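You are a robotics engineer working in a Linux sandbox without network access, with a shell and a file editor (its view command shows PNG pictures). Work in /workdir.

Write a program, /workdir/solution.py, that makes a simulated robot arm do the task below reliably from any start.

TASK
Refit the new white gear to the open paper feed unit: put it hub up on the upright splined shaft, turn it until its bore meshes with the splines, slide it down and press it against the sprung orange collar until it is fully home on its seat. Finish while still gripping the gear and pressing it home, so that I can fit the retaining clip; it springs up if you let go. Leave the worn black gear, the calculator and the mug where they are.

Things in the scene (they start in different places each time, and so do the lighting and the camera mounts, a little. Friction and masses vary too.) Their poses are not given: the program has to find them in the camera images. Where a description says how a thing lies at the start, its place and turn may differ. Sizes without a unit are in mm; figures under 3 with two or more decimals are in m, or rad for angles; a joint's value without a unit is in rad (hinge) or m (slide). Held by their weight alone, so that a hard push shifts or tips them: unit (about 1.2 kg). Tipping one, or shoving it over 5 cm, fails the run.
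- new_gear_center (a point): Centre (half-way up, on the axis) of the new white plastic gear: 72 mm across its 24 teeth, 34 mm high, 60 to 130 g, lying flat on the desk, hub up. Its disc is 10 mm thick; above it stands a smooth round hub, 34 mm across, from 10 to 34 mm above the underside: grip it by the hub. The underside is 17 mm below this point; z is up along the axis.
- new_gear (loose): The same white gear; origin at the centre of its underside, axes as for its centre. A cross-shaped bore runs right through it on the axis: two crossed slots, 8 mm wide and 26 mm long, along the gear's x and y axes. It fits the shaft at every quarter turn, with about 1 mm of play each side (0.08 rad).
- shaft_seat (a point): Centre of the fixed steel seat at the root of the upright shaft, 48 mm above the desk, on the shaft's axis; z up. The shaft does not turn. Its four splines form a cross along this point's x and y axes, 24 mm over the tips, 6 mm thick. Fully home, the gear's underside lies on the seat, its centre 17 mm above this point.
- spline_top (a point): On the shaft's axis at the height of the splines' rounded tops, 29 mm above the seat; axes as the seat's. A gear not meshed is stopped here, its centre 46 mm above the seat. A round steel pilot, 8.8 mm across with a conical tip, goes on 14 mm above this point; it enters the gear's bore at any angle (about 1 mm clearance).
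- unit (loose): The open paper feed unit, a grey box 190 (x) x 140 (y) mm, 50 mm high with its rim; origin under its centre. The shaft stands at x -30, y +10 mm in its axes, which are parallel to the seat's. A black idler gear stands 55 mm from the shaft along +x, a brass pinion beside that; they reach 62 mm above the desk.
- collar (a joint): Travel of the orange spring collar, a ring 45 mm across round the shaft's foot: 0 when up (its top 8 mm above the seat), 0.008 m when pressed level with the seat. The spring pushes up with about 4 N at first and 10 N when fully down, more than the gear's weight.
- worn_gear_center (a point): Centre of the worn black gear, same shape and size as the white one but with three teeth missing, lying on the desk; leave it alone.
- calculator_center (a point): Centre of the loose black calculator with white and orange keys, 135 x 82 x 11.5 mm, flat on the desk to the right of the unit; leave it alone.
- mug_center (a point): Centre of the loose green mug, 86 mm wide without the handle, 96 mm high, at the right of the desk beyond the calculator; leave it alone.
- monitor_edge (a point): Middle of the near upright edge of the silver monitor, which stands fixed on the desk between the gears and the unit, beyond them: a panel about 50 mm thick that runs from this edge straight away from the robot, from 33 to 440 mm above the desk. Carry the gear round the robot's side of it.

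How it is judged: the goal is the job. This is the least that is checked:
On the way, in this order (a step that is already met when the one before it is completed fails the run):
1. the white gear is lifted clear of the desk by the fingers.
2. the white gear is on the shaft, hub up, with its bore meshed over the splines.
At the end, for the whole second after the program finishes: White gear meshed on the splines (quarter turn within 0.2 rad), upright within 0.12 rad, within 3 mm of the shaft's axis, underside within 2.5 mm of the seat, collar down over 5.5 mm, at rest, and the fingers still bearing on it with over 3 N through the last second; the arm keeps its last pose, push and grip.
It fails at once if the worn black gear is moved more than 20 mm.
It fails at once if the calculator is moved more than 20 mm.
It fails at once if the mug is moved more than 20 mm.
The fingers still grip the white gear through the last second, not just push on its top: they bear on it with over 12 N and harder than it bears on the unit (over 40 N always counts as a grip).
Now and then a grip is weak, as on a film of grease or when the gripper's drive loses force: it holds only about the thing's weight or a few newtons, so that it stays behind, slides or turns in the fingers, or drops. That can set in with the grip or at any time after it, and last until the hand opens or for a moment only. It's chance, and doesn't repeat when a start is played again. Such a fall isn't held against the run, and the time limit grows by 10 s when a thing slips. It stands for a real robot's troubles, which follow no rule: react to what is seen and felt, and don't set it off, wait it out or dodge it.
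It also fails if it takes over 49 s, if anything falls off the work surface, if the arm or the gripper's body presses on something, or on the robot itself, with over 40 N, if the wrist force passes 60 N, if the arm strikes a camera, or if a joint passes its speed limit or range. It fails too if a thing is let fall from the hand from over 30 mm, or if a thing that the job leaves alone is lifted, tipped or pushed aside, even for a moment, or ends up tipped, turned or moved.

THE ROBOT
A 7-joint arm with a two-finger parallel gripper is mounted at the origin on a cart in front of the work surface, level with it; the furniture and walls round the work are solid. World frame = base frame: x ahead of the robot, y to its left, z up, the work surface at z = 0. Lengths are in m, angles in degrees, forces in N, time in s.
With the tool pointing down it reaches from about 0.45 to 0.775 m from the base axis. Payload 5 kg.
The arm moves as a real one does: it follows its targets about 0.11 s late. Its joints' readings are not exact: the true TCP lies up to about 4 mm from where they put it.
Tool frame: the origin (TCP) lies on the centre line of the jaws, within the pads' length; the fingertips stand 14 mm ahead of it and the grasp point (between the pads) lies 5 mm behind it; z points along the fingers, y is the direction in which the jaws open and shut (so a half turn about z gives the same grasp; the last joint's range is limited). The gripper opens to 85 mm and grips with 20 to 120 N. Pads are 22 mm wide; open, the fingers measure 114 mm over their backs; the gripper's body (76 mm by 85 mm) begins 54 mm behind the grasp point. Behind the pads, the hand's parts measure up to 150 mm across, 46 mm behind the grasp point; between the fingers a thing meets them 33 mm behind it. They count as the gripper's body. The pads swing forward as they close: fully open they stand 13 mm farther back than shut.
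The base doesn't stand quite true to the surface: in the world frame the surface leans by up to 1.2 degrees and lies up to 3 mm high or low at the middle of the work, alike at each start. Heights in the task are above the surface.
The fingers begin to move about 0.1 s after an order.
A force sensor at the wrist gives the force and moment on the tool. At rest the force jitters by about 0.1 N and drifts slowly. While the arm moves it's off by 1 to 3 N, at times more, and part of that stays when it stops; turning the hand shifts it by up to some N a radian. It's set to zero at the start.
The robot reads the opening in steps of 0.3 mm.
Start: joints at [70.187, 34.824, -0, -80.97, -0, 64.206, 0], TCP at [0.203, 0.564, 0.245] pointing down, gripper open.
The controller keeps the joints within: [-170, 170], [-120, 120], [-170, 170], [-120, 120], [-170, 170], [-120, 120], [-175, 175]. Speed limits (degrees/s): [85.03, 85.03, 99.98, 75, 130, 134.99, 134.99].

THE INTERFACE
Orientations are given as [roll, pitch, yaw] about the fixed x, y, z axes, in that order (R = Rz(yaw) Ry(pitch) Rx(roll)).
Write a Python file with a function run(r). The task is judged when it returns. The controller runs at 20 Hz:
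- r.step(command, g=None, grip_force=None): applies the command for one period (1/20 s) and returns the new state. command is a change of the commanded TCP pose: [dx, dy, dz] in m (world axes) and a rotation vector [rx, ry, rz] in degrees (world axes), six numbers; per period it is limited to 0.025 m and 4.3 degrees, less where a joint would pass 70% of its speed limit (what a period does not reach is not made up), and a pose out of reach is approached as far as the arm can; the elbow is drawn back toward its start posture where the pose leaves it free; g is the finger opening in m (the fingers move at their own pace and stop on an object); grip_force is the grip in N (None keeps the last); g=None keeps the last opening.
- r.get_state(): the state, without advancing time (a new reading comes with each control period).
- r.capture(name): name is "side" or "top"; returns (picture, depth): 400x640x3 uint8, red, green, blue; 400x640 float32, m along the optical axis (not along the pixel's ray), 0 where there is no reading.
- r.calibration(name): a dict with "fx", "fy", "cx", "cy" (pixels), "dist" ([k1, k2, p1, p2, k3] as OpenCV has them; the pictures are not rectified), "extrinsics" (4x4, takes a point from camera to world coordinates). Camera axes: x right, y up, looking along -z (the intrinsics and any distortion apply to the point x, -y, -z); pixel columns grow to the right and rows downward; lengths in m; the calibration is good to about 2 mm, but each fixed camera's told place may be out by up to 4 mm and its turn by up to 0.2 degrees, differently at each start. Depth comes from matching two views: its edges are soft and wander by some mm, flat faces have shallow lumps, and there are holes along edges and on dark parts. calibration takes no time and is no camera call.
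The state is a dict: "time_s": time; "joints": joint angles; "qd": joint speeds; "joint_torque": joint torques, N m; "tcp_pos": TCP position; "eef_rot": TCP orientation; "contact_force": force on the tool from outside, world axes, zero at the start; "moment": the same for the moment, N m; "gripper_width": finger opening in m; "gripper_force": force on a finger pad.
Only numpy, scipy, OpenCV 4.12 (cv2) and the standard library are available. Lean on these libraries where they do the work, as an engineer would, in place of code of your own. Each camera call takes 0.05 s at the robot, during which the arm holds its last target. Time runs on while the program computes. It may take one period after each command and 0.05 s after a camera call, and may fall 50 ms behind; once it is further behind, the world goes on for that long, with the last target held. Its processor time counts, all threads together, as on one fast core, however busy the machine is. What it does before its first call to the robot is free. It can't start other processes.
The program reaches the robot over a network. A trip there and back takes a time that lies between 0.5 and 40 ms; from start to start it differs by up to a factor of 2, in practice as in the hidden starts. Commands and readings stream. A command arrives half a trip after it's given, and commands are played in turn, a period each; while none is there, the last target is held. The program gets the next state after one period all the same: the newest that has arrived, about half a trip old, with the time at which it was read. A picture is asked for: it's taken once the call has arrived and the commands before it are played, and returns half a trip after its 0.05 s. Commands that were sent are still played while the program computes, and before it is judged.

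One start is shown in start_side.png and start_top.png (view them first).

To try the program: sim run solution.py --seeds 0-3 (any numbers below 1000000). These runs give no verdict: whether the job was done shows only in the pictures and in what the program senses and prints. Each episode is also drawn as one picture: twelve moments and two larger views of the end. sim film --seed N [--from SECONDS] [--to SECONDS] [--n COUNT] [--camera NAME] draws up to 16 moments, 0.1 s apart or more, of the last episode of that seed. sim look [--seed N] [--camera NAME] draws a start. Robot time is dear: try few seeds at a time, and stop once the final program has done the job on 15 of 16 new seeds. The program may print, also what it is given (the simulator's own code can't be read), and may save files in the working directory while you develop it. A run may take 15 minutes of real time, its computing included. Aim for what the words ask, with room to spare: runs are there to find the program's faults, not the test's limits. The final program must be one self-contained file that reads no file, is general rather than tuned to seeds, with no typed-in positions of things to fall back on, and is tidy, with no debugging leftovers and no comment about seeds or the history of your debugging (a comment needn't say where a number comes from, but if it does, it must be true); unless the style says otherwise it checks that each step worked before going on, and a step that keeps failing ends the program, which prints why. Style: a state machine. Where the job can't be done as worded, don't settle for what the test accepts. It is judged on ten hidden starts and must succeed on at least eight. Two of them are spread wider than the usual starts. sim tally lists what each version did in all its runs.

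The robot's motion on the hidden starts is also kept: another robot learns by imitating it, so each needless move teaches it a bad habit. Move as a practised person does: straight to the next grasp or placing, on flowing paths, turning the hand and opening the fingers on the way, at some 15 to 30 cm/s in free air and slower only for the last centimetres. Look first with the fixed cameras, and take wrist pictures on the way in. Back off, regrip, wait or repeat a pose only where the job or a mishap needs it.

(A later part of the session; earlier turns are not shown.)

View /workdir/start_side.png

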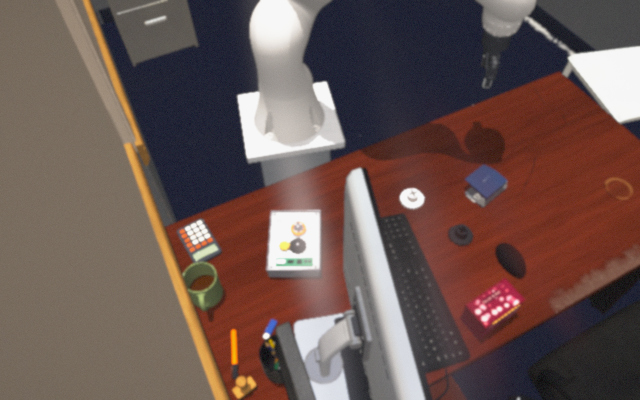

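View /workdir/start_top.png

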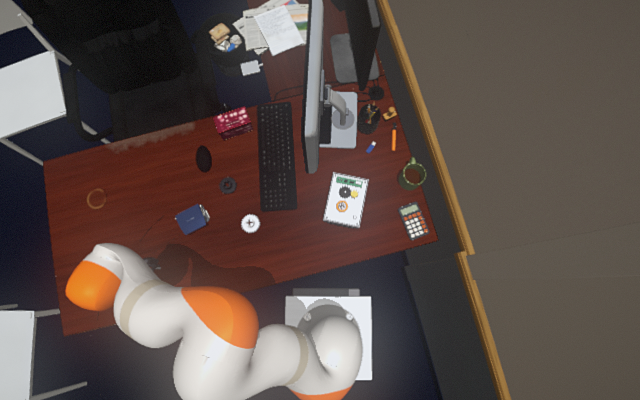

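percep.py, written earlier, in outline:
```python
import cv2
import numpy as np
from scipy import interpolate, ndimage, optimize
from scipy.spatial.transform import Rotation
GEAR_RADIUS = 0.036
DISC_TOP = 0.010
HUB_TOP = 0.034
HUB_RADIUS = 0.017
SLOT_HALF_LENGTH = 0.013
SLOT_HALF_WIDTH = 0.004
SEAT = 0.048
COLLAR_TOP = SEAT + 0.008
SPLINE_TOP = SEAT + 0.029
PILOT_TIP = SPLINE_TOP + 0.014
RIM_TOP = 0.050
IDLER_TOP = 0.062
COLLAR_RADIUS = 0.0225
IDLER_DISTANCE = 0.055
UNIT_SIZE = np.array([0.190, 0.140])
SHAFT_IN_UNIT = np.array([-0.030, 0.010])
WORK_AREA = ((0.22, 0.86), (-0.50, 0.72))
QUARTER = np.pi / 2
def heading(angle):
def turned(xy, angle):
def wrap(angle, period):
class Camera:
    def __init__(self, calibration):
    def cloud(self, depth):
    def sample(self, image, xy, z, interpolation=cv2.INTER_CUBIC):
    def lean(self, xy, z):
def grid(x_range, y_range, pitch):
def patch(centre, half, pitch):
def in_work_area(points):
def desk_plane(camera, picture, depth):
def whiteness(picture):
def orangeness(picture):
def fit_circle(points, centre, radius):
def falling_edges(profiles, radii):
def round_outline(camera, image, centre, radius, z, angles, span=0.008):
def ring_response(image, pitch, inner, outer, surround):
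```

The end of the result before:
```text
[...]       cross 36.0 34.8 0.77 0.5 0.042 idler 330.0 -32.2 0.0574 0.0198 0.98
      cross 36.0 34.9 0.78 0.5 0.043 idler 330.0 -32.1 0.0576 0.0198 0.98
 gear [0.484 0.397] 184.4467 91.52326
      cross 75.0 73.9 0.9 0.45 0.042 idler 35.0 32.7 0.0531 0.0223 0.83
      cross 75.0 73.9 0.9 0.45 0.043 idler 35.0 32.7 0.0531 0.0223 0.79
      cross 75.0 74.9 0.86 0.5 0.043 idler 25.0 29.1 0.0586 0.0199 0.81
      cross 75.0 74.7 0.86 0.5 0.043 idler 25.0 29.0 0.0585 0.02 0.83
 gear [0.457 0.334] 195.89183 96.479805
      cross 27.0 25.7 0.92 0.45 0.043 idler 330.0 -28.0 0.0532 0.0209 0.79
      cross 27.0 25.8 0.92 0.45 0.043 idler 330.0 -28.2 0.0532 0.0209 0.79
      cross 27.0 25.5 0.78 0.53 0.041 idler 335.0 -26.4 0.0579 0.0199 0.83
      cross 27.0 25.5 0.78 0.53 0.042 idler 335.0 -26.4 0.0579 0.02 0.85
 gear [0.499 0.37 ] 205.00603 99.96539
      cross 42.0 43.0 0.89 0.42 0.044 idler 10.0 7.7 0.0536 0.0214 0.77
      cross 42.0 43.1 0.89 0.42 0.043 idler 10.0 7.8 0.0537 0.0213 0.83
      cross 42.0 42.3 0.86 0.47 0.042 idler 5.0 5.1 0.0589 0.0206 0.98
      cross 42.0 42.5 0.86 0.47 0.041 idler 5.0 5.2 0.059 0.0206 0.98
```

```bash
cd /workdir; cat > explore_tail.py <<'E'

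import pickle
DT=.05
def run(r):
    log=[];pics=[]
    cams={n:Camera(r.calibration(n)) for n in('top','side')}
    sh={n:r.capture(n) for n in cams}
    pl=np.mean([desk_plane(cams[n],*sh[n]) for n in cams],0); pl[2]*=.3
    RD=Rotation.align_vectors([[-pl[0],-pl[1],1]],[[0,0,1]])[0]
    D=np.eye(4);D[:3,:3]=RD.as_matrix();D[2,3]=pl[2]-pl[:2]@np.mean(WORK_AREA,1)
    for c in cams.values(): c.pose=np.linalg.inv(D)@c.pose
    G=grid(*WORK_AREA,.003)
    rr=ring_response(cams['top'].sample(whiteness(sh['top'][0]),G,.01),.003,.02,.032,.05); g=G[np.unravel_index(rr.argmax(),rr.shape)]
    o=cams['top'].sample(orangeness(sh['top'][0]),G,COLLAR_TOP)
    rr=ring_response(o,.003,.016,.021,.034)-np.maximum(cv2.blur(o,(5,5)),0); c=G[np.unravel_index(rr.argmax(),rr.shape)]
    A=np.arange(0,2*np.pi,np.pi/24); gs=[];cs=[];ys=[];an=np.radians(np.arange(0,90,10));sc=0
    for n,cam in cams.items():
        im=sh[n][0]
        gs.append(round_outline(cam,whiteness(im),g,.034,np.where(heading(A)@cam.lean(g,0)>0,.002,.01),A)[0])
        cs.append(round_outline(cam,orangeness(im),c,.0225,np.where(heading(A)@cam.lean(c,0)>0,SEAT,COLLAR_TOP),A,.006)[0])
        sc=sc+cross_scores(cam,im,gs[-1],an)
        v=im.max(2).astype('f4'); B=np.radians(np.arange(0,360,5))
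        pr=cam.sample(v,cs[-1]+heading(B)[:,None]*np.arange(.042,.068,.002)[:,None],IDLER_TOP).mean(1)
        y0=B[ndimage.gaussian_filter1d(pr,2,mode='wrap').argmin()]
        e=round_outline(cam,-v,cs[-1]+.055*heading(y0),.02,np.where(heading(A)@cam.lean(c,0)>0,SEAT+.002,IDLER_TOP),A,.007)[0]-cs[-1]
        ys.append(np.arctan2(e[1],e[0]))
    gy=np.angle(np.sum(sc*np.exp(4j*an)))/4; uy=np.mean(ys); g=np.mean(gs,0); c=np.mean(cs,0)
    st=r.get_state()
    S=dict(p=st['tcp_pos'].copy(),R=Rotation.from_euler('xyz',st['eef_rot'],degrees=True),st=st,tag='')
    def go(p,yaw,gr=None,f=None):
        pw=RD.apply(p)+D[:3,3]; R=RD*Rotation.from_euler('xyz',[np.pi,0,yaw])
        S['st']=r.step(np.r_[pw-S['p'],(R*S['R'].inv()).as_rotvec(degrees=True)],gr,f); S['p']=pw;S['R']=R
        log.append(dict(S['st'],cmd=pw,cyaw=yaw,tag=S['tag']))
    def bez(P,y0,y1,T,gr=None):
        b=interpolate.BPoly(np.array(P)[:,None],[0,1]); u=np.linspace(0,1,200); L=np.r_[0,np.cumsum(np.linalg.norm(np.diff(b(u),axis=0),axis=1))]
        for t in np.linspace(0,1,int(T/DT)+1)[1:]:
            s=t*t*(3-2*t); go(b(np.interp(s*L[-1],L,u)),y0+(y1-y0)*s,gr)
    def snap():
        pics.append((S['tag'],dict(S['st']),r.capture('side'),r.capture('top')))
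    yf=0.; yg=yf-wrap(uy-gy,QUARTER)
    p0=RD.inv().apply(S['p']-D[:3,3]); zg=.029
    S['tag']='app'; bez([p0,[*(p0[:2]+g)/2,p0[2]],[*g,.19],[*g,zg]],np.radians(70.19),yg,2.6,.062)
    S['tag']='close'
    for i in range(16): go([*g,zg],yg,0.,80)
    snap()
    zh=zg+PILOT_TIP+.015
    S['tag']='carry'; bez([[*g,zg],[*g,.17],[.44,g[1]/2,.16],[.42,.05,.16],[*c,.17],[*c,zh]],yg,yf,3.2)
    S['tag']='hover'
    for i in range(10): go([*c,zh],yf)
    snap()
    S['tag']='down'; z=zh; f0=S['st']['contact_force'].copy()
    while z>zg+SEAT-.006 and np.linalg.norm(S['st']['contact_force']-f0)<(8 if z>zg+SEAT+.012 else 16):
        z-=.0005; go([*c,z],yf)
    S['tag']='hold'
    for i in range(12): go([*c,z],yf)
    snap()
    print(gs,cs,np.degrees([gy,uy]),z-zg-SEAT,S['st'])
    pickle.dump(dict(log=log,pics=pics,sh=sh,cams={n:r.calibration(n) for n in cams},D=D,gs=gs,cs=cs,zg=zg,uy=uy),open('data/e%d.pkl'%(c[0]*1e3),'wb'))
E
cat percep.py explore_tail.py > explore.py; sim run explore.py --seeds 0-2; ls data pics
```

```text
seed 0: ran (12.62 s, 0.06 s of it while the program computed)
  peaks (forces smoothed over 0.04 s; joint_speed as a share of its limit): {'wrist_N': 31.7, 'joint_speed': 0.51}
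  printed:
    [array([0.58776075, 0.42223496]), array([0.57959346, 0.42616648])] [array([0.45182255, 0.01745518]), array([0.44710992, 0.02027443])] [ 34.3386631  -33.38791836] 0.026999999999999982 {'time_s': 11.2, 'joints': array([   2.95464159,   31.95990253,   -0.86766693, -112.39440511,
              1.11587731,   36.49545182,    1.30405713]), 'qd': array([-0.00969854,  0.03009535,  0.00966116,  0.02810991,  0.04176323,
           -0.06393269, -0.01324536]), 'joint_torque': array([-1.24943769e+00, -3.54523109e+01, -1.82234170e+00,  1.36767264e+01,
           -7.62613015e-01, -2.50928110e+00, -2.93542662e-02]), 'tcp_pos': array([0.45084452, 0.01873554, 0.10593641]), 'eef_rot': array([-1.79828141e+02,  8.48813373e-01,  1.03511527e-02]), 'contact_force': array([-5.73081714,  0.11886874, 30.4757336 ]), 'moment': array([ 0.24710677,  1.76262584, -0.06149145]), 'gripper_force': 82.33453090069816, 'gripper_width': 0.03157}
seed 1: ran (12.58 s, 0.06 s of it while the program computed)
  peaks (forces smoothed over 0.04 s; joint_speed as a share of its limit): {'wrist_N': 43.4, 'joint_speed': 0.35}
  printed:
    [array([0.48389804, 0.39781584]), array([0.4843703 , 0.39323469])] [array([ 0.46188612, -0.06695546]), array([ 0.46247811, -0.07153155])] [-15.8457534   30.86215975] 0.027499999999999983 {'time_s': 11.1667, 'joints': array([  -4.49693451,   33.80933498,   -5.10578824, -109.38042658,
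              4.71049724,   37.87822749,  -12.50174945]), 'qd': array([-0.78901779, -0.00585212,  1.01786071, -0.0440417 , -0.94551853,
           -0.08002045,  0.77787756]), 'joint_torque': array([  0.13592717, -31.64855977,  -0.56718904,  11.73167451,
            -0.2023746 ,  -2.78030575,  -0.0635626 ]), 'tcp_pos': array([ 0.46380474, -0.06958146,  0.10419163]), 'eef_rot': array([-1.79816729e+02,  8.49760451e-01, -4.32377221e-03]), 'contact_force': array([-10.63971807,   0.75683552,  42.15858564]), 'moment': array([ 0.00811417,  2.06420678, -0.04143841]), 'gripper_force': 83.82857327582315, 'gripper_width': 0.03157}
seed 2: ran (11.15 s, 0.06 s of it while the program computed)
  peaks (forces smoothed over 0.04 s; joint_speed as a share of its limit): {'wrist_N': 17.35, 'joint_speed': 0.32}
  printed:
    [array([0.45820011, 0.33497009]), array([0.45775203, 0.33520674])] [array([ 0.54829369, -0.03417996]), array([ 0.55034777, -0.03182987])] [ 25.66684314 -27.26510445] 0.041499999999999995 {'time_s': 9.7417, 'joints': array([ -3.38577309,  39.65754605,  -0.28471698, -94.52002411,
             0.53484617,  46.40265987,  -3.9667151 ]), 'qd': array([-0.11730565, -0.00657637,  0.12415174,  0.00728299, -0.11951549,
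            0.02586702,  0.11113483]), 'joint_torque': array([-1.57663689e-01, -4.82857219e+01, -6.33180982e-01,  1.49576886e+01,
           -5.02748214e-01, -3.66621585e-01, -1.56010148e-02]), 'tcp_pos': array([ 0.5510149 , -0.03354684,  0.11921229]), 'eef_rot': array([-1.79758472e+02,  5.64588945e-01, -8.76595458e-03]), 'contact_force': array([-1.04017385, -0.39082632, 16.55899153]), 'moment': array([-0.02036185,  0.27507846, -0.00984849]), 'gripper_force': 80.95145311206579, 'gripper_width': 0.03157}
seed 0 drawn, picture: /workdir/pics/film_7_0.png
seed 1 drawn, picture: /workdir/pics/film_7_1.png
seed 2 drawn, picture: /workdir/pics/film_7_2.png
3 run
data:
e449.pkl
e462.pkl
e549.pkl
s0.pkl
s1.pkl
s2.pkl
s3.pkl

pics:
film_7_0.png
film_7_1.png
film_7_2.png
look_1.png
```

View /workdir/pics/film_7_0.png

```bash
cd /workdir; cat > pl.py <<'E'
import pickle,numpy as np,sys
np.set_printoptions(suppress=True,linewidth=200)
for f in ('449','462','549'):
    d=pickle.load(open(f'data/e{f}.pkl','rb')); L=d['log']; print(f)
    n=len(L)
    for i,l in enumerate(L):
        if (f=='449' and (i%4==0 or l['tag']=='close')) or i>n-24 or (l['tag'] in('hover','down') and i%3==0):
            print(l['tag'],'%.2f'%l['time_s'],(l['cmd']*1e3).round(1),((l['tcp_pos']-l['cmd'])*1e3).round(2),l['eef_rot'][:2].round(2),l['contact_force'].round(2),l['moment'].round(3),round(l['gripper_width']*1e3,1),round(l['gripper_force'],1))
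E
python3 pl.py; python3 -c "import matplotlib; print('mpl')"
```

```bash
cd /workdir; cat > v3.py <<'E'
from percep import *
import pickle
rows=[]
for f in ('449','462','549'):
    d=pickle.load(open(f'data/e{f}.pkl','rb')); cam=Camera(d['cams']['side']); cam.pose=np.linalg.inv(d['D'])@cam.pose
    top=Camera(d['cams']['top']); top.pose=np.linalg.inv(d['D'])@top.pose
    row=[]
    P=lambda c:patch(c,.09,.0005)[::-1,::-1]
    row.append(cam.sample(d['pics'][0][2][0],P(d['gs'][1]),.01))
    row.append(cam.sample(d['sh']['side'][0],P(d['cs'][1]),PILOT_TIP+.025))
    row.append(cam.sample(d['pics'][1][2][0],P(d['cs'][1]),PILOT_TIP+.025))
    row.append(cam.sample(d['pics'][2][2][0],P(d['cs'][1]),PILOT_TIP+.025))
    row.append(top.sample(d['pics'][1][3][0],P(d['cs'][0]),PILOT_TIP+.025))
    rows.append(np.hstack(row))
cv2.imwrite('v.png',np.vstack(rows)[...,::-1])
E
python3 v3.py
```

View /workdir/v.png

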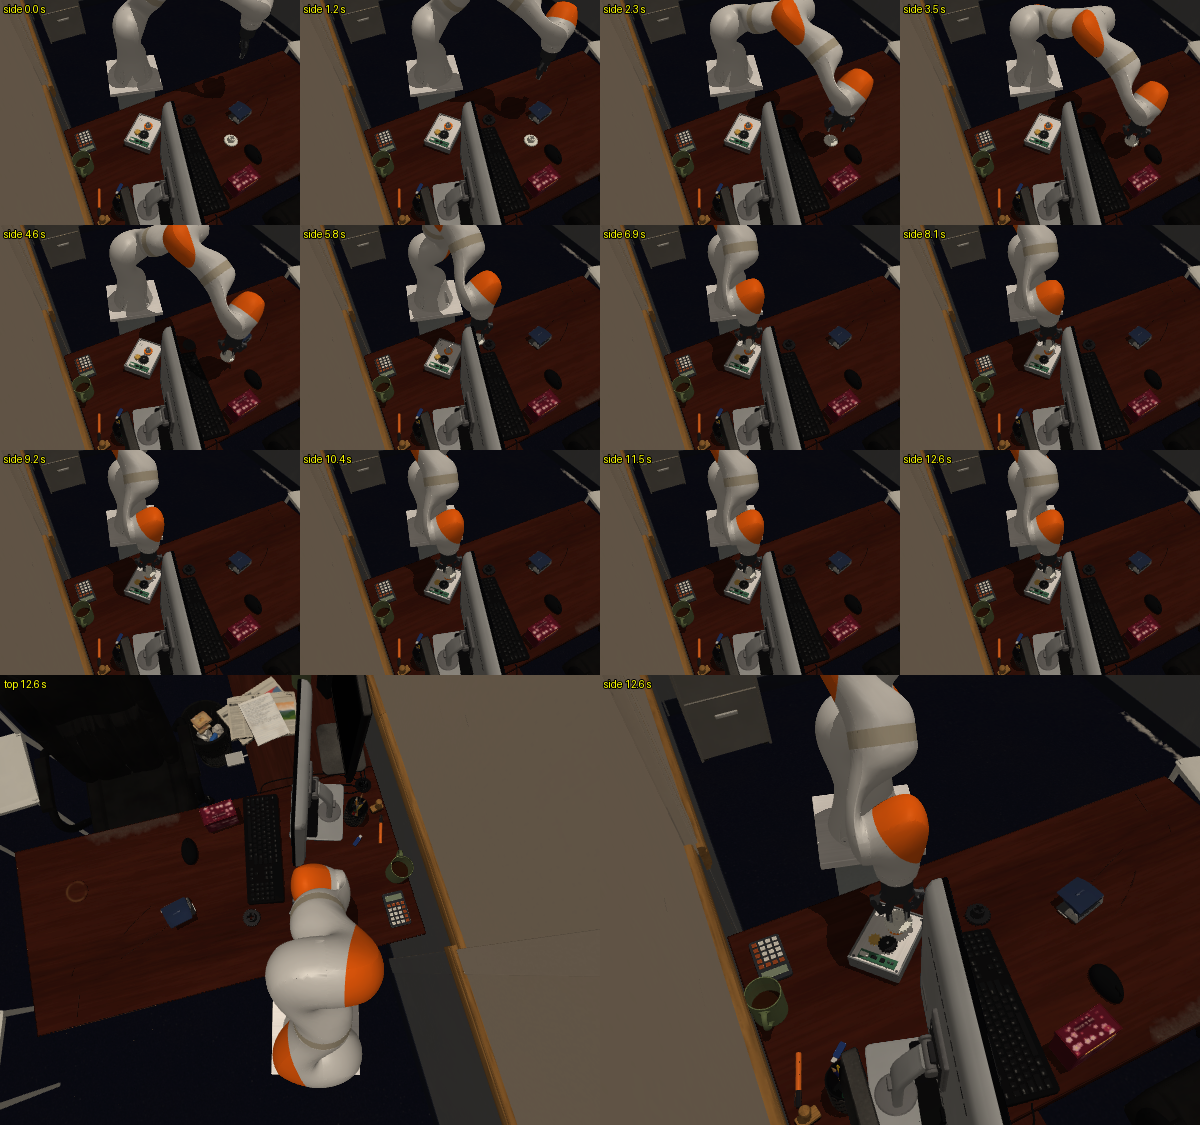

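```text
449
app 0.22 [203.9 564.3 245.3] [-0.58  0.19  0.01] [-179.98    0.  ] [-0.5   0.14  0.05] [-0.009  0.019  0.005] 85.5 0.0
app 0.42 [215.8 559.9 245.1] [-7.62  2.8   0.17] [-179.2     0.14] [-1.33  0.25  0.06] [ 0.013  0.025 -0.001] 67.4 0.0
app 0.62 [241.4 550.5 244.1] [-14.7    5.47   0.65] [-179.17    0.19] [-1.17  0.55 -0.32] [0.008 0.013 0.   ] 62.0 0.0
app 0.82 [278.  537.1 241.5] [-20.32   7.56   1.52] [-179.2     0.28] [-1.55 -0.07  0.66] [ 0.005  0.001 -0.002] 62.0 0.0
app 1.02 [322.9 520.6 236.4] [-24.39   9.13   3.07] [-179.24    0.38] [ 1.38  0.16 -0.01] [-0.006 -0.018 -0.005] 62.0 0.0
app 1.22 [373.2 502.1 227.3] [-27.02  10.14   5.16] [-179.32    0.51] [ 1.79  0.01 -0.81] [-0.019 -0.042 -0.011] 62.0 0.0
app 1.42 [425.7 482.7 212.9] [-27.88  10.56   8.24] [-179.41    0.61] [ 0.79 -0.78 -0.88] [-0.038 -0.059 -0.011] 62.0 0.0
app 1.62 [476.9 463.9 191.7] [-26.72  10.11  12.01] [-179.54    0.71] [ 1.4  -0.17  1.11] [-0.048 -0.085 -0.021] 62.0 0.0
app 1.82 [522.1 447.2 162.5] [-23.     8.75  16.36] [-179.67    0.77] [ 1.92 -1.37 -0.38] [-0.072 -0.103 -0.022] 62.0 0.0
app 2.02 [556.1 434.6 126. ] [-16.6    6.34  19.92] [-179.82    0.81] [ 2.87 -2.51  0.45] [-0.088 -0.123 -0.02 ] 62.0 0.0
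app 2.22 [575.5 427.4  87.4] [-8.87  3.37 20.28] [-179.95    0.83] [ 1.8  -3.4   0.34] [-0.101 -0.121 -0.032] 62.0 0.0
app 2.42 [582.8 424.7  54.8] [-3.09  1.16 16.28] [179.94   0.85] [ 2.8  -2.66 -0.49] [-0.111 -0.113 -0.029] 62.0 0.0
app 2.62 [584.1 424.1  34.6] [-0.51  0.11  9.33] [179.86   0.83] [ 2.16 -3.19 -0.95] [-0.109 -0.102 -0.041] 62.0 0.0
close 2.82 [584.  424.1  29.7] [-0.09 -0.1   1.18] [179.82   0.83] [ 2.14 -3.02 -0.9 ] [-0.107 -0.084 -0.034] 62.0 0.0
close 2.87 [584.  424.1  29.7] [-0.13 -0.1   0.31] [179.82   0.84] [ 1.94 -3.28 -0.44] [-0.118 -0.085 -0.035] 62.0 0.0
close 2.92 [584.  424.1  29.7] [-0.1  -0.07  0.07] [179.82   0.83] [ 2.19 -3.05 -0.41] [-0.116 -0.087 -0.034] 57.4 0.0
close 2.97 [584.  424.1  29.7] [-0.04 -0.04 -0.  ] [179.83   0.83] [ 2.04 -3.04  0.04] [-0.106 -0.087 -0.035] 49.9 0.0
close 3.02 [584.  424.1  29.7] [-0.06  0.   -0.  ] [179.83   0.83] [ 1.97 -3.24  0.03] [-0.109 -0.087 -0.032] 42.5 0.0
close 3.07 [584.  424.1  29.7] [-0.05  0.01  0.01] [179.83   0.83] [ 2.02 -3.4   0.44] [-0.205 -0.059 -0.031] 35.0 0.2
close 3.12 [584.  424.1  29.7] [0.16 0.12 0.42] [179.86   0.82] [ 0.7  -4.21  7.57] [-0.394  0.265 -0.012] 31.6 78.5
close 3.17 [584.  424.1  29.7] [0.11 0.12 0.38] [179.85   0.82] [ 0.74 -3.92  8.93] [-0.374  0.213 -0.007] 31.6 78.4
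close 3.22 [584.  424.1  29.7] [0.13 0.08 0.38] [179.85   0.82] [ 0.94 -3.92  8.98] [-0.369  0.207 -0.012] 31.6 78.5
close 3.27 [584.  424.1  29.7] [0.15 0.08 0.39] [179.86   0.81] [ 0.94 -3.84  8.87] [-0.363  0.204 -0.008] 31.6 78.5
close 3.32 [584.  424.1  29.7] [0.13 0.08 0.38] [179.85   0.82] [ 0.88 -3.93  8.79] [-0.361  0.205 -0.007] 31.6 78.5
close 3.37 [584.  424.1  29.7] [0.12 0.11 0.39] [179.85   0.81] [ 0.86 -3.95  8.77] [-0.357  0.207 -0.003] 31.6 78.5
close 3.42 [584.  424.1  29.7] [0.13 0.08 0.37] [179.85   0.82] [ 0.98 -3.85  8.64] [-0.349  0.203 -0.005] 31.6 78.5
close 3.47 [584.  424.1  29.7] [0.15 0.13 0.41] [179.86   0.81] [ 0.82 -3.77  8.52] [-0.349  0.208 -0.007] 31.6 78.5
close 3.52 [584.  424.1  29.7] [0.11 0.11 0.41] [179.85   0.81] [ 0.84 -3.83  8.49] [-0.341  0.206 -0.001] 31.6 78.5
close 3.57 [584.  424.1  29.7] [0.1  0.13 0.35] [179.85   0.82] [ 0.91 -3.82  8.51] [-0.341  0.209 -0.009] 31.6 78.5
carry 3.73 [584.  424.1  30.1] [ 0.09  0.07 -0.02] [179.85   0.82] [ 1.03 -3.7   8.05] [-0.335  0.187 -0.006] 31.6 78.5
carry 3.93 [583.9 423.8  38.4] [-0.01  0.26 -5.46] [179.83   0.84] [ 1.75 -2.79 -1.73] [-0.107 -0.09  -0.033] 31.6 79.2
carry 4.13 [582.2 420.6  56.4] [  1.08   2.09 -10.34] [179.83   0.84] [ 2.32 -4.14 -1.28] [-0.095 -0.101 -0.032] 31.6 79.2
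carry 4.33 [575.8 410.   80.1] [  3.83   6.5  -12.84] [179.86   0.84] [ 2.   -2.45 -0.91] [-0.075 -0.105 -0.031] 31.6 79.2
carry 4.53 [563.5 388.9 103.4] [  7.07  12.12 -12.04] [179.89   0.83] [ 2.86 -1.53 -1.08] [-0.073 -0.106 -0.032] 31.6 79.2
carry 4.73 [546.8 358.7 122.2] [ 9.23 16.68 -9.51] [179.91   0.84] [ 2.83 -2.94  0.29] [-0.076 -0.101 -0.025] 31.6 79.2
carry 4.93 [527.9 322.2 136.3] [10.2  19.83 -6.97] [179.94   0.84] [ 2.95 -1.61 -0.  ] [-0.081 -0.091 -0.028] 31.6 79.2
carry 5.13 [508.8 281.6 146.3] [10.27 21.71 -4.97] [179.96   0.84] [ 0.71 -2.9  -1.95] [-0.089 -0.086 -0.028] 31.6 79.2
carry 5.33 [490.6 238.6 153.3] [ 9.64 22.86 -3.38] [179.99   0.84] [ 2.2  -2.68 -1.09] [-0.085 -0.08  -0.029] 31.6 79.2
carry 5.53 [474.4 195.  157.9] [ 8.5  23.02 -2.2 ] [-179.98    0.85] [ 2.23 -2.72  0.23] [-0.089 -0.082 -0.028] 31.6 79.2
carry 5.73 [461.2 152.1 160.6] [ 6.87 22.44 -1.28] [-179.95    0.84] [ 2.85 -3.04  0.53] [-0.09  -0.074 -0.028] 31.6 79.2
carry 5.93 [451.6 111.6 161.8] [ 4.83 21.07 -0.5 ] [-179.92    0.84] [ 2.97 -2.14  0.48] [-0.092 -0.069 -0.028] 31.6 79.2
carry 6.13 [446.2  75.2 161.5] [ 2.55 18.77  0.32] [-179.9     0.84] [ 1.18 -2.61 -0.53] [-0.098 -0.062 -0.027] 31.6 79.2
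carry 6.33 [445.4  44.8 159. ] [ 0.1  15.4   1.61] [-179.88    0.83] [ 0.92 -3.11  0.32] [-0.102 -0.067 -0.021] 31.6 79.2
carry 6.53 [448.9  23.9 151.5] [-2.09  9.95  4.69] [-179.86    0.83] [ 0.96 -3.45 -0.07] [-0.119 -0.064 -0.022] 31.6 79.2
carry 6.73 [451.3  18.6 139.7] [-0.88  1.68  5.81] [-179.85    0.83] [ 2.15 -3.06 -0.68] [-0.118 -0.1   -0.024] 31.6 79.2
hover 6.93 [451.4  18.5 136.5] [-0.15  0.02  0.8 ] [-179.84    0.84] [ 2.03 -1.99 -0.8 ] [-0.076 -0.078 -0.016] 31.6 79.2
hover 7.08 [451.4  18.5 136.5] [-0.08 -0.03 -0.01] [-179.84    0.84] [ 2.11 -2.06 -0.76] [-0.078 -0.08  -0.022] 31.6 79.2
hover 7.13 [451.4  18.5 136.5] [-0.03 -0.05 -0.01] [-179.84    0.83] [ 1.89 -2.03 -0.65] [-0.076 -0.082 -0.026] 31.6 79.2
hover 7.23 [451.4  18.5 136.5] [-0.06  0.   -0.01] [-179.84    0.83] [ 2.   -1.98 -0.6 ] [-0.075 -0.081 -0.02 ] 31.6 79.2
hover 7.33 [451.4  18.5 136.5] [-0.06  0.01 -0.04] [-179.84    0.83] [ 1.95 -1.97 -0.69] [-0.078 -0.082 -0.029] 31.6 79.2
hover 7.38 [451.4  18.5 136.5] [-0.04 -0.01 -0.02] [-179.84    0.83] [ 2.05 -2.13 -0.6 ] [-0.076 -0.078 -0.025] 31.6 79.2
down 7.65 [451.3  18.5 135. ] [ 0.   -0.02  0.98] [-179.84    0.83] [ 1.89 -2.13 -0.52] [-0.078 -0.086 -0.024] 31.6 79.2
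down 7.80 [451.3  18.5 133.5] [-0.05 -0.03  1.04] [-179.84    0.83] [ 2.19 -1.79 -0.59] [-0.079 -0.085 -0.023] 31.6 79.2
down 7.85 [451.3  18.5 133. ] [-0.05 -0.    1.02] [-179.84    0.83] [ 2.19 -2.01 -0.6 ] [-0.077 -0.086 -0.029] 31.6 79.2
down 7.95 [451.3  18.5 132. ] [-0.07  0.02  1.01] [-179.84    0.84] [ 2.06 -1.93 -0.56] [-0.076 -0.09  -0.025] 31.6 79.2
down 8.05 [451.3  18.5 131. ] [-0.01  0.02  1.04] [-179.84    0.83] [ 2.07 -1.86 -0.85] [-0.077 -0.086 -0.022] 31.6 79.2
down 8.10 [451.3  18.5 130.5] [-0.05 -0.03  1.04] [-179.84    0.83] [ 2.18 -1.9  -0.41] [-0.079 -0.084 -0.027] 31.6 79.2
down 8.25 [451.3  18.5 129. ] [ 0.01 -0.04  1.06] [-179.84    0.82] [ 2.12 -2.26 -0.51] [-0.081 -0.084 -0.02 ] 31.6 79.2
down 8.40 [451.2  18.5 127.5] [-0.04 -0.01  1.05] [-179.84    0.83] [ 2.01 -2.24 -0.39] [-0.081 -0.08  -0.021] 31.6 79.2
down 8.45 [451.2  18.5 127. ] [-0.02  0.01  1.06] [-179.84    0.83] [ 1.8  -2.1  -0.42] [-0.077 -0.082 -0.02 ] 31.6 79.2
down 8.55 [451.2  18.5 126. ] [-0.   -0.    1.04] [-179.84    0.83] [ 2.06 -2.15 -0.66] [-0.075 -0.082 -0.033] 31.6 79.2
down 8.65 [451.2  18.5 125. ] [-0.06 -0.    1.02] [-179.84    0.83] [ 2.03 -2.54 -0.78] [-0.081 -0.078 -0.029] 31.6 79.2
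down 8.70 [451.2  18.5 124.5] [-0.01 -0.06  1.06] [-179.84    0.83] [ 2.05 -2.26 -0.57] [-0.076 -0.083 -0.018] 31.6 79.2
down 8.85 [451.2  18.5 123. ] [-0.03  0.    1.03] [-179.84    0.83] [ 1.89 -1.98 -0.85] [-0.081 -0.083 -0.027] 31.6 79.2
down 9.00 [451.2  18.5 121.5] [-0.01  0.01  1.06] [-179.84    0.83] [ 1.98 -2.29 -0.44] [-0.081 -0.085 -0.023] 31.6 79.2
down 9.05 [451.1  18.5 121. ] [-0.05 -0.01  1.05] [-179.84    0.83] [ 1.81 -2.36 -0.57] [-0.086 -0.077 -0.019] 31.6 79.2
down 9.15 [451.1  18.5 120. ] [-0.05 -0.02  1.03] [-179.84    0.83] [ 2.11 -2.18 -0.57] [-0.08  -0.079 -0.022] 31.6 79.2
down 9.25 [451.1  18.5 119. ] [-0.02 -0.    1.05] [-179.84    0.83] [ 1.99 -2.14 -0.5 ] [-0.083 -0.084 -0.022] 31.6 79.2
down 9.30 [451.1  18.5 118.5] [-0.01 -0.01  1.04] [-179.84    0.83] [ 1.87 -2.15 -0.47] [-0.059 -0.054 -0.028] 31.6 79.2
down 9.45 [451.1  18.6 117. ] [-0.13  0.04  1.03] [-179.84    0.85] [ 0.6  -1.03  1.03] [ 0.164  0.261 -0.026] 31.6 79.4
down 9.60 [451.1  18.6 115.5] [-0.28  0.12  1.02] [-179.83    0.87] [-1.12  0.26  3.42] [ 0.496  0.74  -0.043] 31.6 79.6
down 9.65 [451.1  18.6 115. ] [-0.33  0.12  1.02] [-179.83    0.88] [-1.34  0.13  3.21] [ 0.487  0.755 -0.051] 31.6 79.5
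down 9.75 [451.   18.6 114. ] [-0.32  0.11  1.02] [-179.83    0.87] [-0.69 -0.43  0.3 ] [ 0.354  0.539 -0.041] 31.6 79.3
down 9.85 [451.   18.6 113. ] [-0.3   0.1   0.98] [-179.83    0.87] [-0.88 -0.07  1.04] [ 0.396  0.605 -0.043] 31.6 79.3
down 9.90 [451.   18.6 112.5] [-0.31  0.09  1.01] [-179.83    0.87] [-1.19  0.12  0.97] [ 0.397  0.619 -0.042] 31.6 79.3
down 10.05 [451.   18.6 111. ] [-0.28  0.13  1.02] [-179.83    0.87] [-1.32  0.35  1.93] [ 0.443  0.678 -0.041] 31.6 79.4
down 10.10 [451.   18.6 110.5] [-0.34  0.13  0.99] [-179.83    0.88] [-1.22  0.25  2.45] [ 0.459  0.697 -0.047] 31.6 79.4
down 10.15 [451.   18.6 110. ] [-0.29  0.1   1.03] [-179.83    0.87] [-1.33  0.61  2.62] [ 0.469  0.716 -0.042] 31.6 79.4
down 10.20 [451.   18.6 109.5] [-0.34  0.15  1.  ] [-179.83    0.88] [-1.5   0.54  2.93] [ 0.484  0.733 -0.045] 31.6 79.4
down 10.25 [451.   18.6 109. ] [-0.31  0.15  1.04] [-179.83    0.87] [-1.85  0.54  3.47] [ 0.495  0.743 -0.044] 31.6 79.5
down 10.30 [451.   18.6 108.5] [-0.35  0.15  1.  ] [-179.83    0.88] [-1.52  0.34  3.81] [ 0.504  0.757 -0.047] 31.6 79.5
down 10.35 [451.   18.6 108. ] [-0.28  0.15  1.06] [-179.83    0.87] [-1.61  0.33  3.9 ] [ 0.513  0.778 -0.048] 31.6 79.6
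down 10.40 [451.   18.6 107.5] [-0.32  0.19  1.05] [-179.83    0.87] [-1.84  0.75  4.42] [ 0.524  0.79  -0.046] 31.6 79.6
down 10.45 [450.9  18.6 107. ] [-0.29  0.13  1.04] [-179.83    0.87] [-1.84  0.87  4.59] [ 0.537  0.802 -0.048] 31.6 79.6
down 10.50 [450.9  18.6 106.5] [-0.33  0.18  1.03] [-179.83    0.88] [-1.77  0.74  5.33] [ 0.546  0.814 -0.057] 31.6 79.7
down 10.55 [450.9  18.6 106. ] [-0.31  0.14  1.05] [-179.83    0.87] [-1.77  0.83  5.36] [ 0.557  0.84  -0.048] 31.6 79.7
down 10.60 [450.9  18.6 105.5] [-0.3   0.18  1.07] [-179.83    0.88] [-2.12  0.9   8.14] [ 0.575  0.908 -0.05 ] 31.6 80.1
hold 10.65 [450.9  18.6 105.5] [-0.25  0.22  0.67] [-179.83    0.87] [-3.72  1.   22.34] [ 0.52   1.311 -0.052] 31.6 81.5
hold 10.70 [450.9  18.6 105.5] [-0.09  0.18  0.53] [-179.83    0.85] [-4.81  0.98 28.52] [ 0.472  1.596 -0.066] 31.6 82.2
hold 10.75 [450.9  18.6 105.5] [-0.08  0.19  0.47] [-179.83    0.85] [-5.6   1.05 29.94] [ 0.458  1.708 -0.062] 31.6 82.3
hold 10.80 [450.9  18.6 105.5] [-0.08  0.22  0.44] [-179.83    0.85] [-5.69  0.96 30.21] [ 0.444  1.743 -0.063] 31.6 82.3
hold 10.85 [450.9  18.6 105.5] [-0.07  0.13  0.44] [-179.83    0.85] [-5.74  0.65 30.35] [ 0.371  1.755 -0.058] 31.6 82.3
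hold 10.90 [450.9  18.6 105.5] [-0.06  0.11  0.43] [-179.83    0.85] [-5.65  0.22 30.46] [ 0.263  1.754 -0.054] 31.6 82.3
hold 10.95 [450.9  18.6 105.5] [-0.1   0.14  0.43] [-179.83    0.85] [-5.72  0.13 30.42] [ 0.249  1.751 -0.056] 31.6 82.3
hold 11.00 [450.9  18.6 105.5] [-0.05  0.12  0.44] [-179.83    0.85] [-5.62  0.14 30.31] [ 0.247  1.757 -0.057] 31.6 82.3
hold 11.05 [450.9  18.6 105.5] [-0.07  0.14  0.43] [-179.83    0.85] [-5.73  0.14 30.41] [ 0.25   1.756 -0.068] 31.6 82.3
hold 11.10 [450.9  18.6 105.5] [-0.07  0.12  0.46] [-179.83    0.85] [-5.73  0.02 30.44] [ 0.251  1.765 -0.061] 31.6 82.3
hold 11.15 [450.9  18.6 105.5] [-0.04  0.11  0.45] [-179.83    0.85] [-5.76  0.13 30.33] [ 0.247  1.769 -0.057] 31.6 82.3
hold 11.20 [450.9  18.6 105.5] [-0.08  0.15  0.44] [-179.83    0.85] [-5.73  0.12 30.48] [ 0.247  1.763 -0.061] 31.6 82.3
462
hover 6.95 [464.1 -69.6 134. ] [-0.17  0.16  0.84] [-179.82    0.87] [-2.25  0.03 -1.53] [-0.02  -0.014 -0.007] 31.6 79.2
hover 7.10 [464.1 -69.6 134. ] [-0.11  0.07 -0.01] [-179.82    0.87] [-1.84 -0.04 -1.11] [-0.008 -0.014 -0.006] 31.6 79.2
hover 7.25 [464.1 -69.6 134. ] [-0.07  0.06 -0.01] [-179.82    0.86] [-1.93 -0.04 -0.99] [-0.011 -0.012 -0.01 ] 31.6 79.2
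hover 7.40 [464.1 -69.6 134. ] [ 0.   -0.01  0.04] [-179.82    0.85] [-1.78 -0.04 -1.01] [-0.01  -0.017 -0.009] 31.6 79.2
down 7.67 [464.1 -69.6 132.5] [-0.    0.    0.99] [-179.82    0.85] [-1.89 -0.37 -0.96] [-0.007 -0.012 -0.013] 31.6 79.2
down 7.82 [464.1 -69.6 131. ] [-0.03  0.02  1.05] [-179.82    0.86] [-2.08  0.03 -0.54] [-0.008 -0.015 -0.005] 31.6 79.2
down 7.97 [464.1 -69.6 129.5] [-0.04  0.01  1.03] [-179.82    0.86] [-1.68  0.03 -0.9 ] [-0.007 -0.012 -0.01 ] 31.6 79.3
down 8.12 [464.1 -69.6 128. ] [-0.02  0.05  1.06] [-179.82    0.86] [-1.88  0.04 -0.85] [-0.014 -0.008 -0.009] 31.6 79.3
down 8.27 [464.  -69.6 126.5] [-0.08  0.04  1.02] [-179.82    0.86] [-2.04  0.01 -1.04] [-0.005 -0.014 -0.007] 31.6 79.3
down 8.42 [464.  -69.6 125. ] [-0.03  0.02  1.05] [-179.82    0.86] [-1.89 -0.04 -0.73] [-0.01  -0.009 -0.011] 31.6 79.3
down 8.57 [464.  -69.6 123.5] [-0.08  0.02  1.03] [-179.82    0.86] [-2.08  0.05 -1.05] [-0.01  -0.011 -0.01 ] 31.6 79.3
down 8.72 [464.  -69.6 122. ] [-0.05 -0.    1.05] [-179.82    0.86] [-2.07 -0.04 -1.1 ] [-0.011 -0.008 -0.009] 31.6 79.3
down 8.87 [463.9 -69.6 120.5] [-0.04  0.04  1.04] [-179.82    0.86] [-2.15 -0.13 -0.91] [-0.01  -0.015 -0.011] 31.6 79.3
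down 9.02 [463.9 -69.6 119. ] [0.   0.03 1.05] [-179.82    0.85] [-2.05 -0.1  -1.23] [-0.011 -0.01  -0.005] 31.6 79.2
down 9.17 [463.9 -69.6 117.5] [-0.01  0.02  1.05] [-179.82    0.85] [-2.04 -0.15 -1.01] [-0.011 -0.007 -0.003] 31.6 79.2
down 9.32 [463.9 -69.6 116. ] [-0.02  0.01  1.04] [-179.82    0.86] [-1.97  0.09 -1.19] [-0.01  -0.008 -0.007] 31.6 79.2
down 9.47 [463.9 -69.6 114.5] [-0.05  0.05  1.02] [-179.82    0.86] [-2.03  0.14 -1.02] [-0.006 -0.009 -0.009] 31.6 79.2
down 9.62 [463.8 -69.6 113. ] [-0.02  0.04  1.04] [-179.82    0.86] [-2.03  0.03 -0.57] [-0.014 -0.012 -0.004] 31.6 79.3
down 9.77 [463.8 -69.6 111.5] [0.01 0.01 1.09] [-179.82    0.85] [-1.97 -0.05  0.28] [-0.033  0.02  -0.016] 31.6 79.3
down 9.92 [463.8 -69.6 110. ] [0.1  0.02 1.14] [-179.82    0.84] [-2.38 -0.14  0.81] [-0.049  0.049 -0.014] 31.6 79.3
down 10.07 [463.8 -69.6 108.5] [0.01 0.03 1.1 ] [-179.82    0.85] [-2.17 -0.17  1.57] [-0.07   0.081 -0.014] 31.6 79.4
down 10.12 [463.8 -69.6 108. ] [-0.03  0.02  1.1 ] [-179.82    0.86] [-2.31 -0.38  2.04] [-0.073  0.092 -0.016] 31.6 79.4
down 10.17 [463.7 -69.6 107.5] [-0.01 -0.01  1.09] [-179.82    0.85] [-2.44 -0.19  2.49] [-0.079  0.104 -0.008] 31.6 79.5
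down 10.22 [463.7 -69.6 107. ] [0.01 0.   1.12] [-179.82    0.85] [-2.23 -0.48  2.62] [-0.085  0.111 -0.011] 31.6 79.5
down 10.27 [463.7 -69.6 106.5] [-0.01 -0.01  1.11] [-179.82    0.85] [-2.22 -0.48  2.82] [-0.085  0.121 -0.02 ] 31.6 79.5
down 10.32 [463.7 -69.6 106. ] [ 0.02 -0.01  1.12] [-179.82    0.85] [-2.24 -0.6   2.99] [-0.097  0.126 -0.011] 31.6 79.5
down 10.37 [463.7 -69.6 105.5] [ 0.   -0.01  1.11] [-179.82    0.85] [-2.51 -0.5   3.31] [-0.107  0.143 -0.014] 31.6 79.6
down 10.42 [463.7 -69.6 105. ] [0.   0.01 1.13] [-179.82    0.85] [-2.63 -0.4   3.44] [-0.116  0.151 -0.01 ] 31.6 79.6
down 10.47 [463.7 -69.6 104.5] [0.07 0.04 1.17] [-179.82    0.85] [-2.57 -0.51  3.85] [-0.121  0.166 -0.011] 31.6 79.6
down 10.52 [463.7 -69.6 104. ] [-0.   -0.02  1.14] [-179.82    0.85] [-2.61 -0.7   4.68] [-0.125  0.191 -0.009] 31.6 79.8
down 10.57 [463.7 -69.6 103.5] [ 0.03 -0.04  1.23] [-179.82    0.85] [-5.54  0.15 20.04] [-0.077  0.854 -0.022] 31.6 81.5
hold 10.62 [463.7 -69.6 103.5] [ 0.09 -0.03  0.95] [-179.82    0.85] [-8.22  0.62 33.91] [-0.023  1.53  -0.029] 31.6 83.0
hold 10.67 [463.7 -69.6 103.5] [ 0.15 -0.01  0.79] [-179.82    0.85] [-10.05   0.85  40.45] [ 0.008  1.889 -0.035] 31.6 83.7
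hold 10.72 [463.7 -69.6 103.5] [ 0.18 -0.05  0.76] [-179.82    0.84] [-10.62   0.89  41.92] [ 0.021  2.013 -0.037] 31.6 83.8
hold 10.77 [463.7 -69.6 103.5] [ 0.19 -0.02  0.76] [-179.82    0.84] [-10.63   0.85  42.14] [ 0.021  2.05  -0.041] 31.6 83.8
hold 10.82 [463.7 -69.6 103.5] [ 0.18 -0.06  0.73] [-179.82    0.84] [-10.73   0.95  42.1 ] [ 0.02   2.061 -0.036] 31.6 83.8
hold 10.87 [463.7 -69.6 103.5] [ 0.17 -0.02  0.74] [-179.82    0.84] [-10.84   0.89  42.1 ] [ 0.003  2.06  -0.037] 31.6 83.8
hold 10.92 [463.7 -69.6 103.5] [ 0.16 -0.01  0.72] [-179.82    0.84] [-10.75   0.9   42.09] [ 0.019  2.062 -0.036] 31.6 83.8
hold 10.97 [463.7 -69.6 103.5] [0.16 0.02 0.72] [-179.82    0.85] [-10.75   0.91  42.1 ] [ 0.014  2.07  -0.033] 31.6 83.8
hold 11.02 [463.7 -69.6 103.5] [ 0.19 -0.02  0.76] [-179.82    0.84] [-10.77   0.9   42.21] [ 0.015  2.063 -0.034] 31.6 83.8
hold 11.07 [463.7 -69.6 103.5] [ 0.18 -0.06  0.73] [-179.82    0.84] [-10.74   0.87  42.16] [ 0.012  2.068 -0.033] 31.6 83.8
hold 11.12 [463.7 -69.6 103.5] [ 0.17 -0.03  0.75] [-179.82    0.84] [-10.76   0.84  42.15] [ 0.015  2.069 -0.037] 31.6 83.8
hold 11.17 [463.7 -69.6 103.5] [ 0.11 -0.03  0.71] [-179.82    0.85] [-10.64   0.76  42.16] [ 0.008  2.064 -0.041] 31.6 83.8
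549
hover 6.93 [550.8 -33.6 135.2] [-0.17  0.01  0.69] [-179.76    0.64] [-0.43 -0.45 -1.17] [-0.011 -0.021 -0.007] 31.6 79.3
hover 7.08 [550.8 -33.6 135.2] [-0.01 -0.04  0.03] [-179.75    0.63] [-0.75 -0.28 -0.87] [-0.004 -0.011 -0.012] 31.6 79.3
hover 7.23 [550.8 -33.6 135.2] [-0.   -0.05 -0.03] [-179.76    0.63] [-0.69 -0.48 -0.85] [-0.004 -0.02  -0.013] 31.6 79.3
hover 7.38 [550.8 -33.6 135.2] [0.02 0.01 0.  ] [-179.76    0.62] [-0.62 -0.4  -0.9 ] [-0.009 -0.017 -0.012] 31.6 79.3
down 7.64 [550.7 -33.6 133.7] [0.01 0.02 0.98] [-179.76    0.62] [-0.55 -0.43 -0.78] [-0.007 -0.017 -0.009] 31.6 79.3
down 7.79 [550.7 -33.6 132.2] [ 0.02 -0.01  1.02] [-179.76    0.63] [-0.84 -0.24 -0.93] [-0.003 -0.02  -0.011] 31.6 79.3
down 7.94 [550.7 -33.5 130.7] [ 0.02 -0.02  1.05] [-179.76    0.62] [-0.75 -0.48 -1.08] [-0.01  -0.017 -0.014] 31.6 79.3
down 8.09 [550.7 -33.5 129.2] [-0.   -0.04  1.04] [-179.76    0.63] [-0.73 -0.24 -0.48] [-0.005 -0.015 -0.01 ] 31.6 79.3
down 8.24 [550.7 -33.5 127.7] [0.01 0.01 1.03] [-179.76    0.63] [-0.7  -0.28 -0.99] [-0.008 -0.021 -0.007] 31.6 79.3
down 8.39 [550.7 -33.5 126.2] [-0.    0.02  1.04] [-179.76    0.63] [-0.42 -0.37 -1.15] [-0.006 -0.016 -0.012] 31.6 79.3
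down 8.54 [550.6 -33.5 124.7] [-0.    0.    1.06] [-179.76    0.63] [-0.36 -0.33 -1.01] [-0.006 -0.014 -0.01 ] 31.6 79.3
down 8.64 [550.6 -33.5 123.7] [0.01 0.02 1.04] [-179.76    0.62] [-0.36 -0.73 -1.03] [-0.008 -0.018 -0.008] 31.6 79.3
down 8.69 [550.6 -33.5 123.2] [ 0.03 -0.02  1.02] [-179.76    0.62] [-0.57 -0.58 -1.08] [-0.004 -0.019 -0.01 ] 31.6 79.3
down 8.74 [550.6 -33.5 122.7] [ 0.02 -0.04  1.04] [-179.76    0.62] [-0.37 -0.39 -1.27] [-0.011 -0.012 -0.004] 31.6 79.3
down 8.79 [550.6 -33.5 122.2] [0.03 0.01 1.04] [-179.75    0.62] [-0.56 -0.5  -0.76] [-0.007 -0.013 -0.003] 31.6 79.3
down 8.84 [550.6 -33.5 121.7] [0.01 0.03 1.04] [-179.75    0.62] [-0.75 -0.61 -0.84] [-0.005 -0.017 -0.007] 31.6 79.3
down 8.89 [550.6 -33.5 121.2] [-0.02 -0.04  0.99] [-179.76    0.63] [-0.64 -0.38 -0.89] [-0.008 -0.012 -0.013] 31.6 79.3
down 8.94 [550.6 -33.5 120.7] [ 0.02 -0.03  1.05] [-179.76    0.62] [-0.63 -0.43 -1.09] [-0.008 -0.008 -0.003] 31.6 79.3
down 8.99 [550.6 -33.5 120.2] [-0.01 -0.04  1.01] [-179.76    0.63] [-0.84 -0.44 -0.85] [-0.004 -0.016 -0.01 ] 31.6 79.3
down 9.04 [550.6 -33.5 119.7] [0.04 0.01 1.08] [-179.76    0.62] [-0.45 -0.53  1.99] [-0.022 -0.017 -0.011] 31.6 79.5
down 9.09 [550.6 -33.5 119.2] [0.12 0.01 1.15] [-179.76    0.61] [-0.62 -0.58  6.22] [-0.016  0.035 -0.005] 31.6 79.9
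down 9.14 [550.6 -33.5 118.7] [ 0.23 -0.04  1.28] [-179.76    0.6 ] [-0.45 -0.53 10.53] [-0.018  0.104 -0.008] 31.6 80.3
hold 9.19 [550.6 -33.5 118.7] [ 0.38 -0.02  0.93] [-179.76    0.57] [-0.53 -0.29 14.8 ] [-0.017  0.173 -0.012] 31.6 80.8
hold 9.24 [550.6 -33.5 118.7] [ 0.41 -0.01  0.68] [-179.76    0.57] [-0.86 -0.28 16.48] [-0.018  0.228 -0.012] 31.6 80.9
hold 9.29 [550.6 -33.5 118.7] [ 0.42 -0.04  0.58] [-179.76    0.57] [-0.99 -0.4  16.67] [-0.02   0.256 -0.009] 31.6 81.0
hold 9.34 [550.6 -33.5 118.7] [ 0.47 -0.02  0.55] [-179.76    0.56] [-1.05 -0.32 16.68] [-0.018  0.268 -0.009] 31.6 81.0
hold 9.39 [550.6 -33.5 118.7] [ 0.44 -0.01  0.51] [-179.76    0.56] [-0.96 -0.37 16.67] [-0.018  0.262 -0.01 ] 31.6 81.0
hold 9.44 [550.6 -33.5 118.7] [ 0.47 -0.04  0.56] [-179.76    0.56] [-1.06 -0.38 16.68] [-0.02   0.265 -0.012] 31.6 81.0
hold 9.49 [550.6 -33.5 118.7] [ 0.47 -0.04  0.57] [-179.76    0.56] [-1.12 -0.36 16.64] [-0.022  0.264 -0.006] 31.6 81.0
hold 9.54 [550.6 -33.5 118.7] [ 0.45 -0.02  0.54] [-179.76    0.56] [-1.12 -0.4  16.53] [-0.02   0.261 -0.008] 31.6 81.0
hold 9.59 [550.6 -33.5 118.7] [ 0.39 -0.05  0.5 ] [-179.76    0.57] [-1.14 -0.39 16.59] [-0.018  0.262 -0.014] 31.6 81.0
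hold 9.64 [550.6 -33.5 118.7] [ 0.43 -0.01  0.52] [-179.76    0.56] [-1.03 -0.36 16.7 ] [-0.018  0.262 -0.009] 31.6 81.0
hold 9.69 [550.6 -33.5 118.7] [ 0.42 -0.04  0.52] [-179.76    0.57] [-1.11 -0.33 16.58] [-0.017  0.269 -0.012] 31.6 81.0
hold 9.74 [550.6 -33.5 118.7] [ 0.44 -0.05  0.52] [-179.76    0.56] [-1.04 -0.39 16.56] [-0.02   0.275 -0.01 ] 31.6 81.0
Traceback (most recent call last):
  File "<string>", line 1, in <module>
    import matplotlib; print('mpl')
    ^^^^^^^^^^^^^^^^^
ModuleNotFoundError: No module named 'matplotlib'
```

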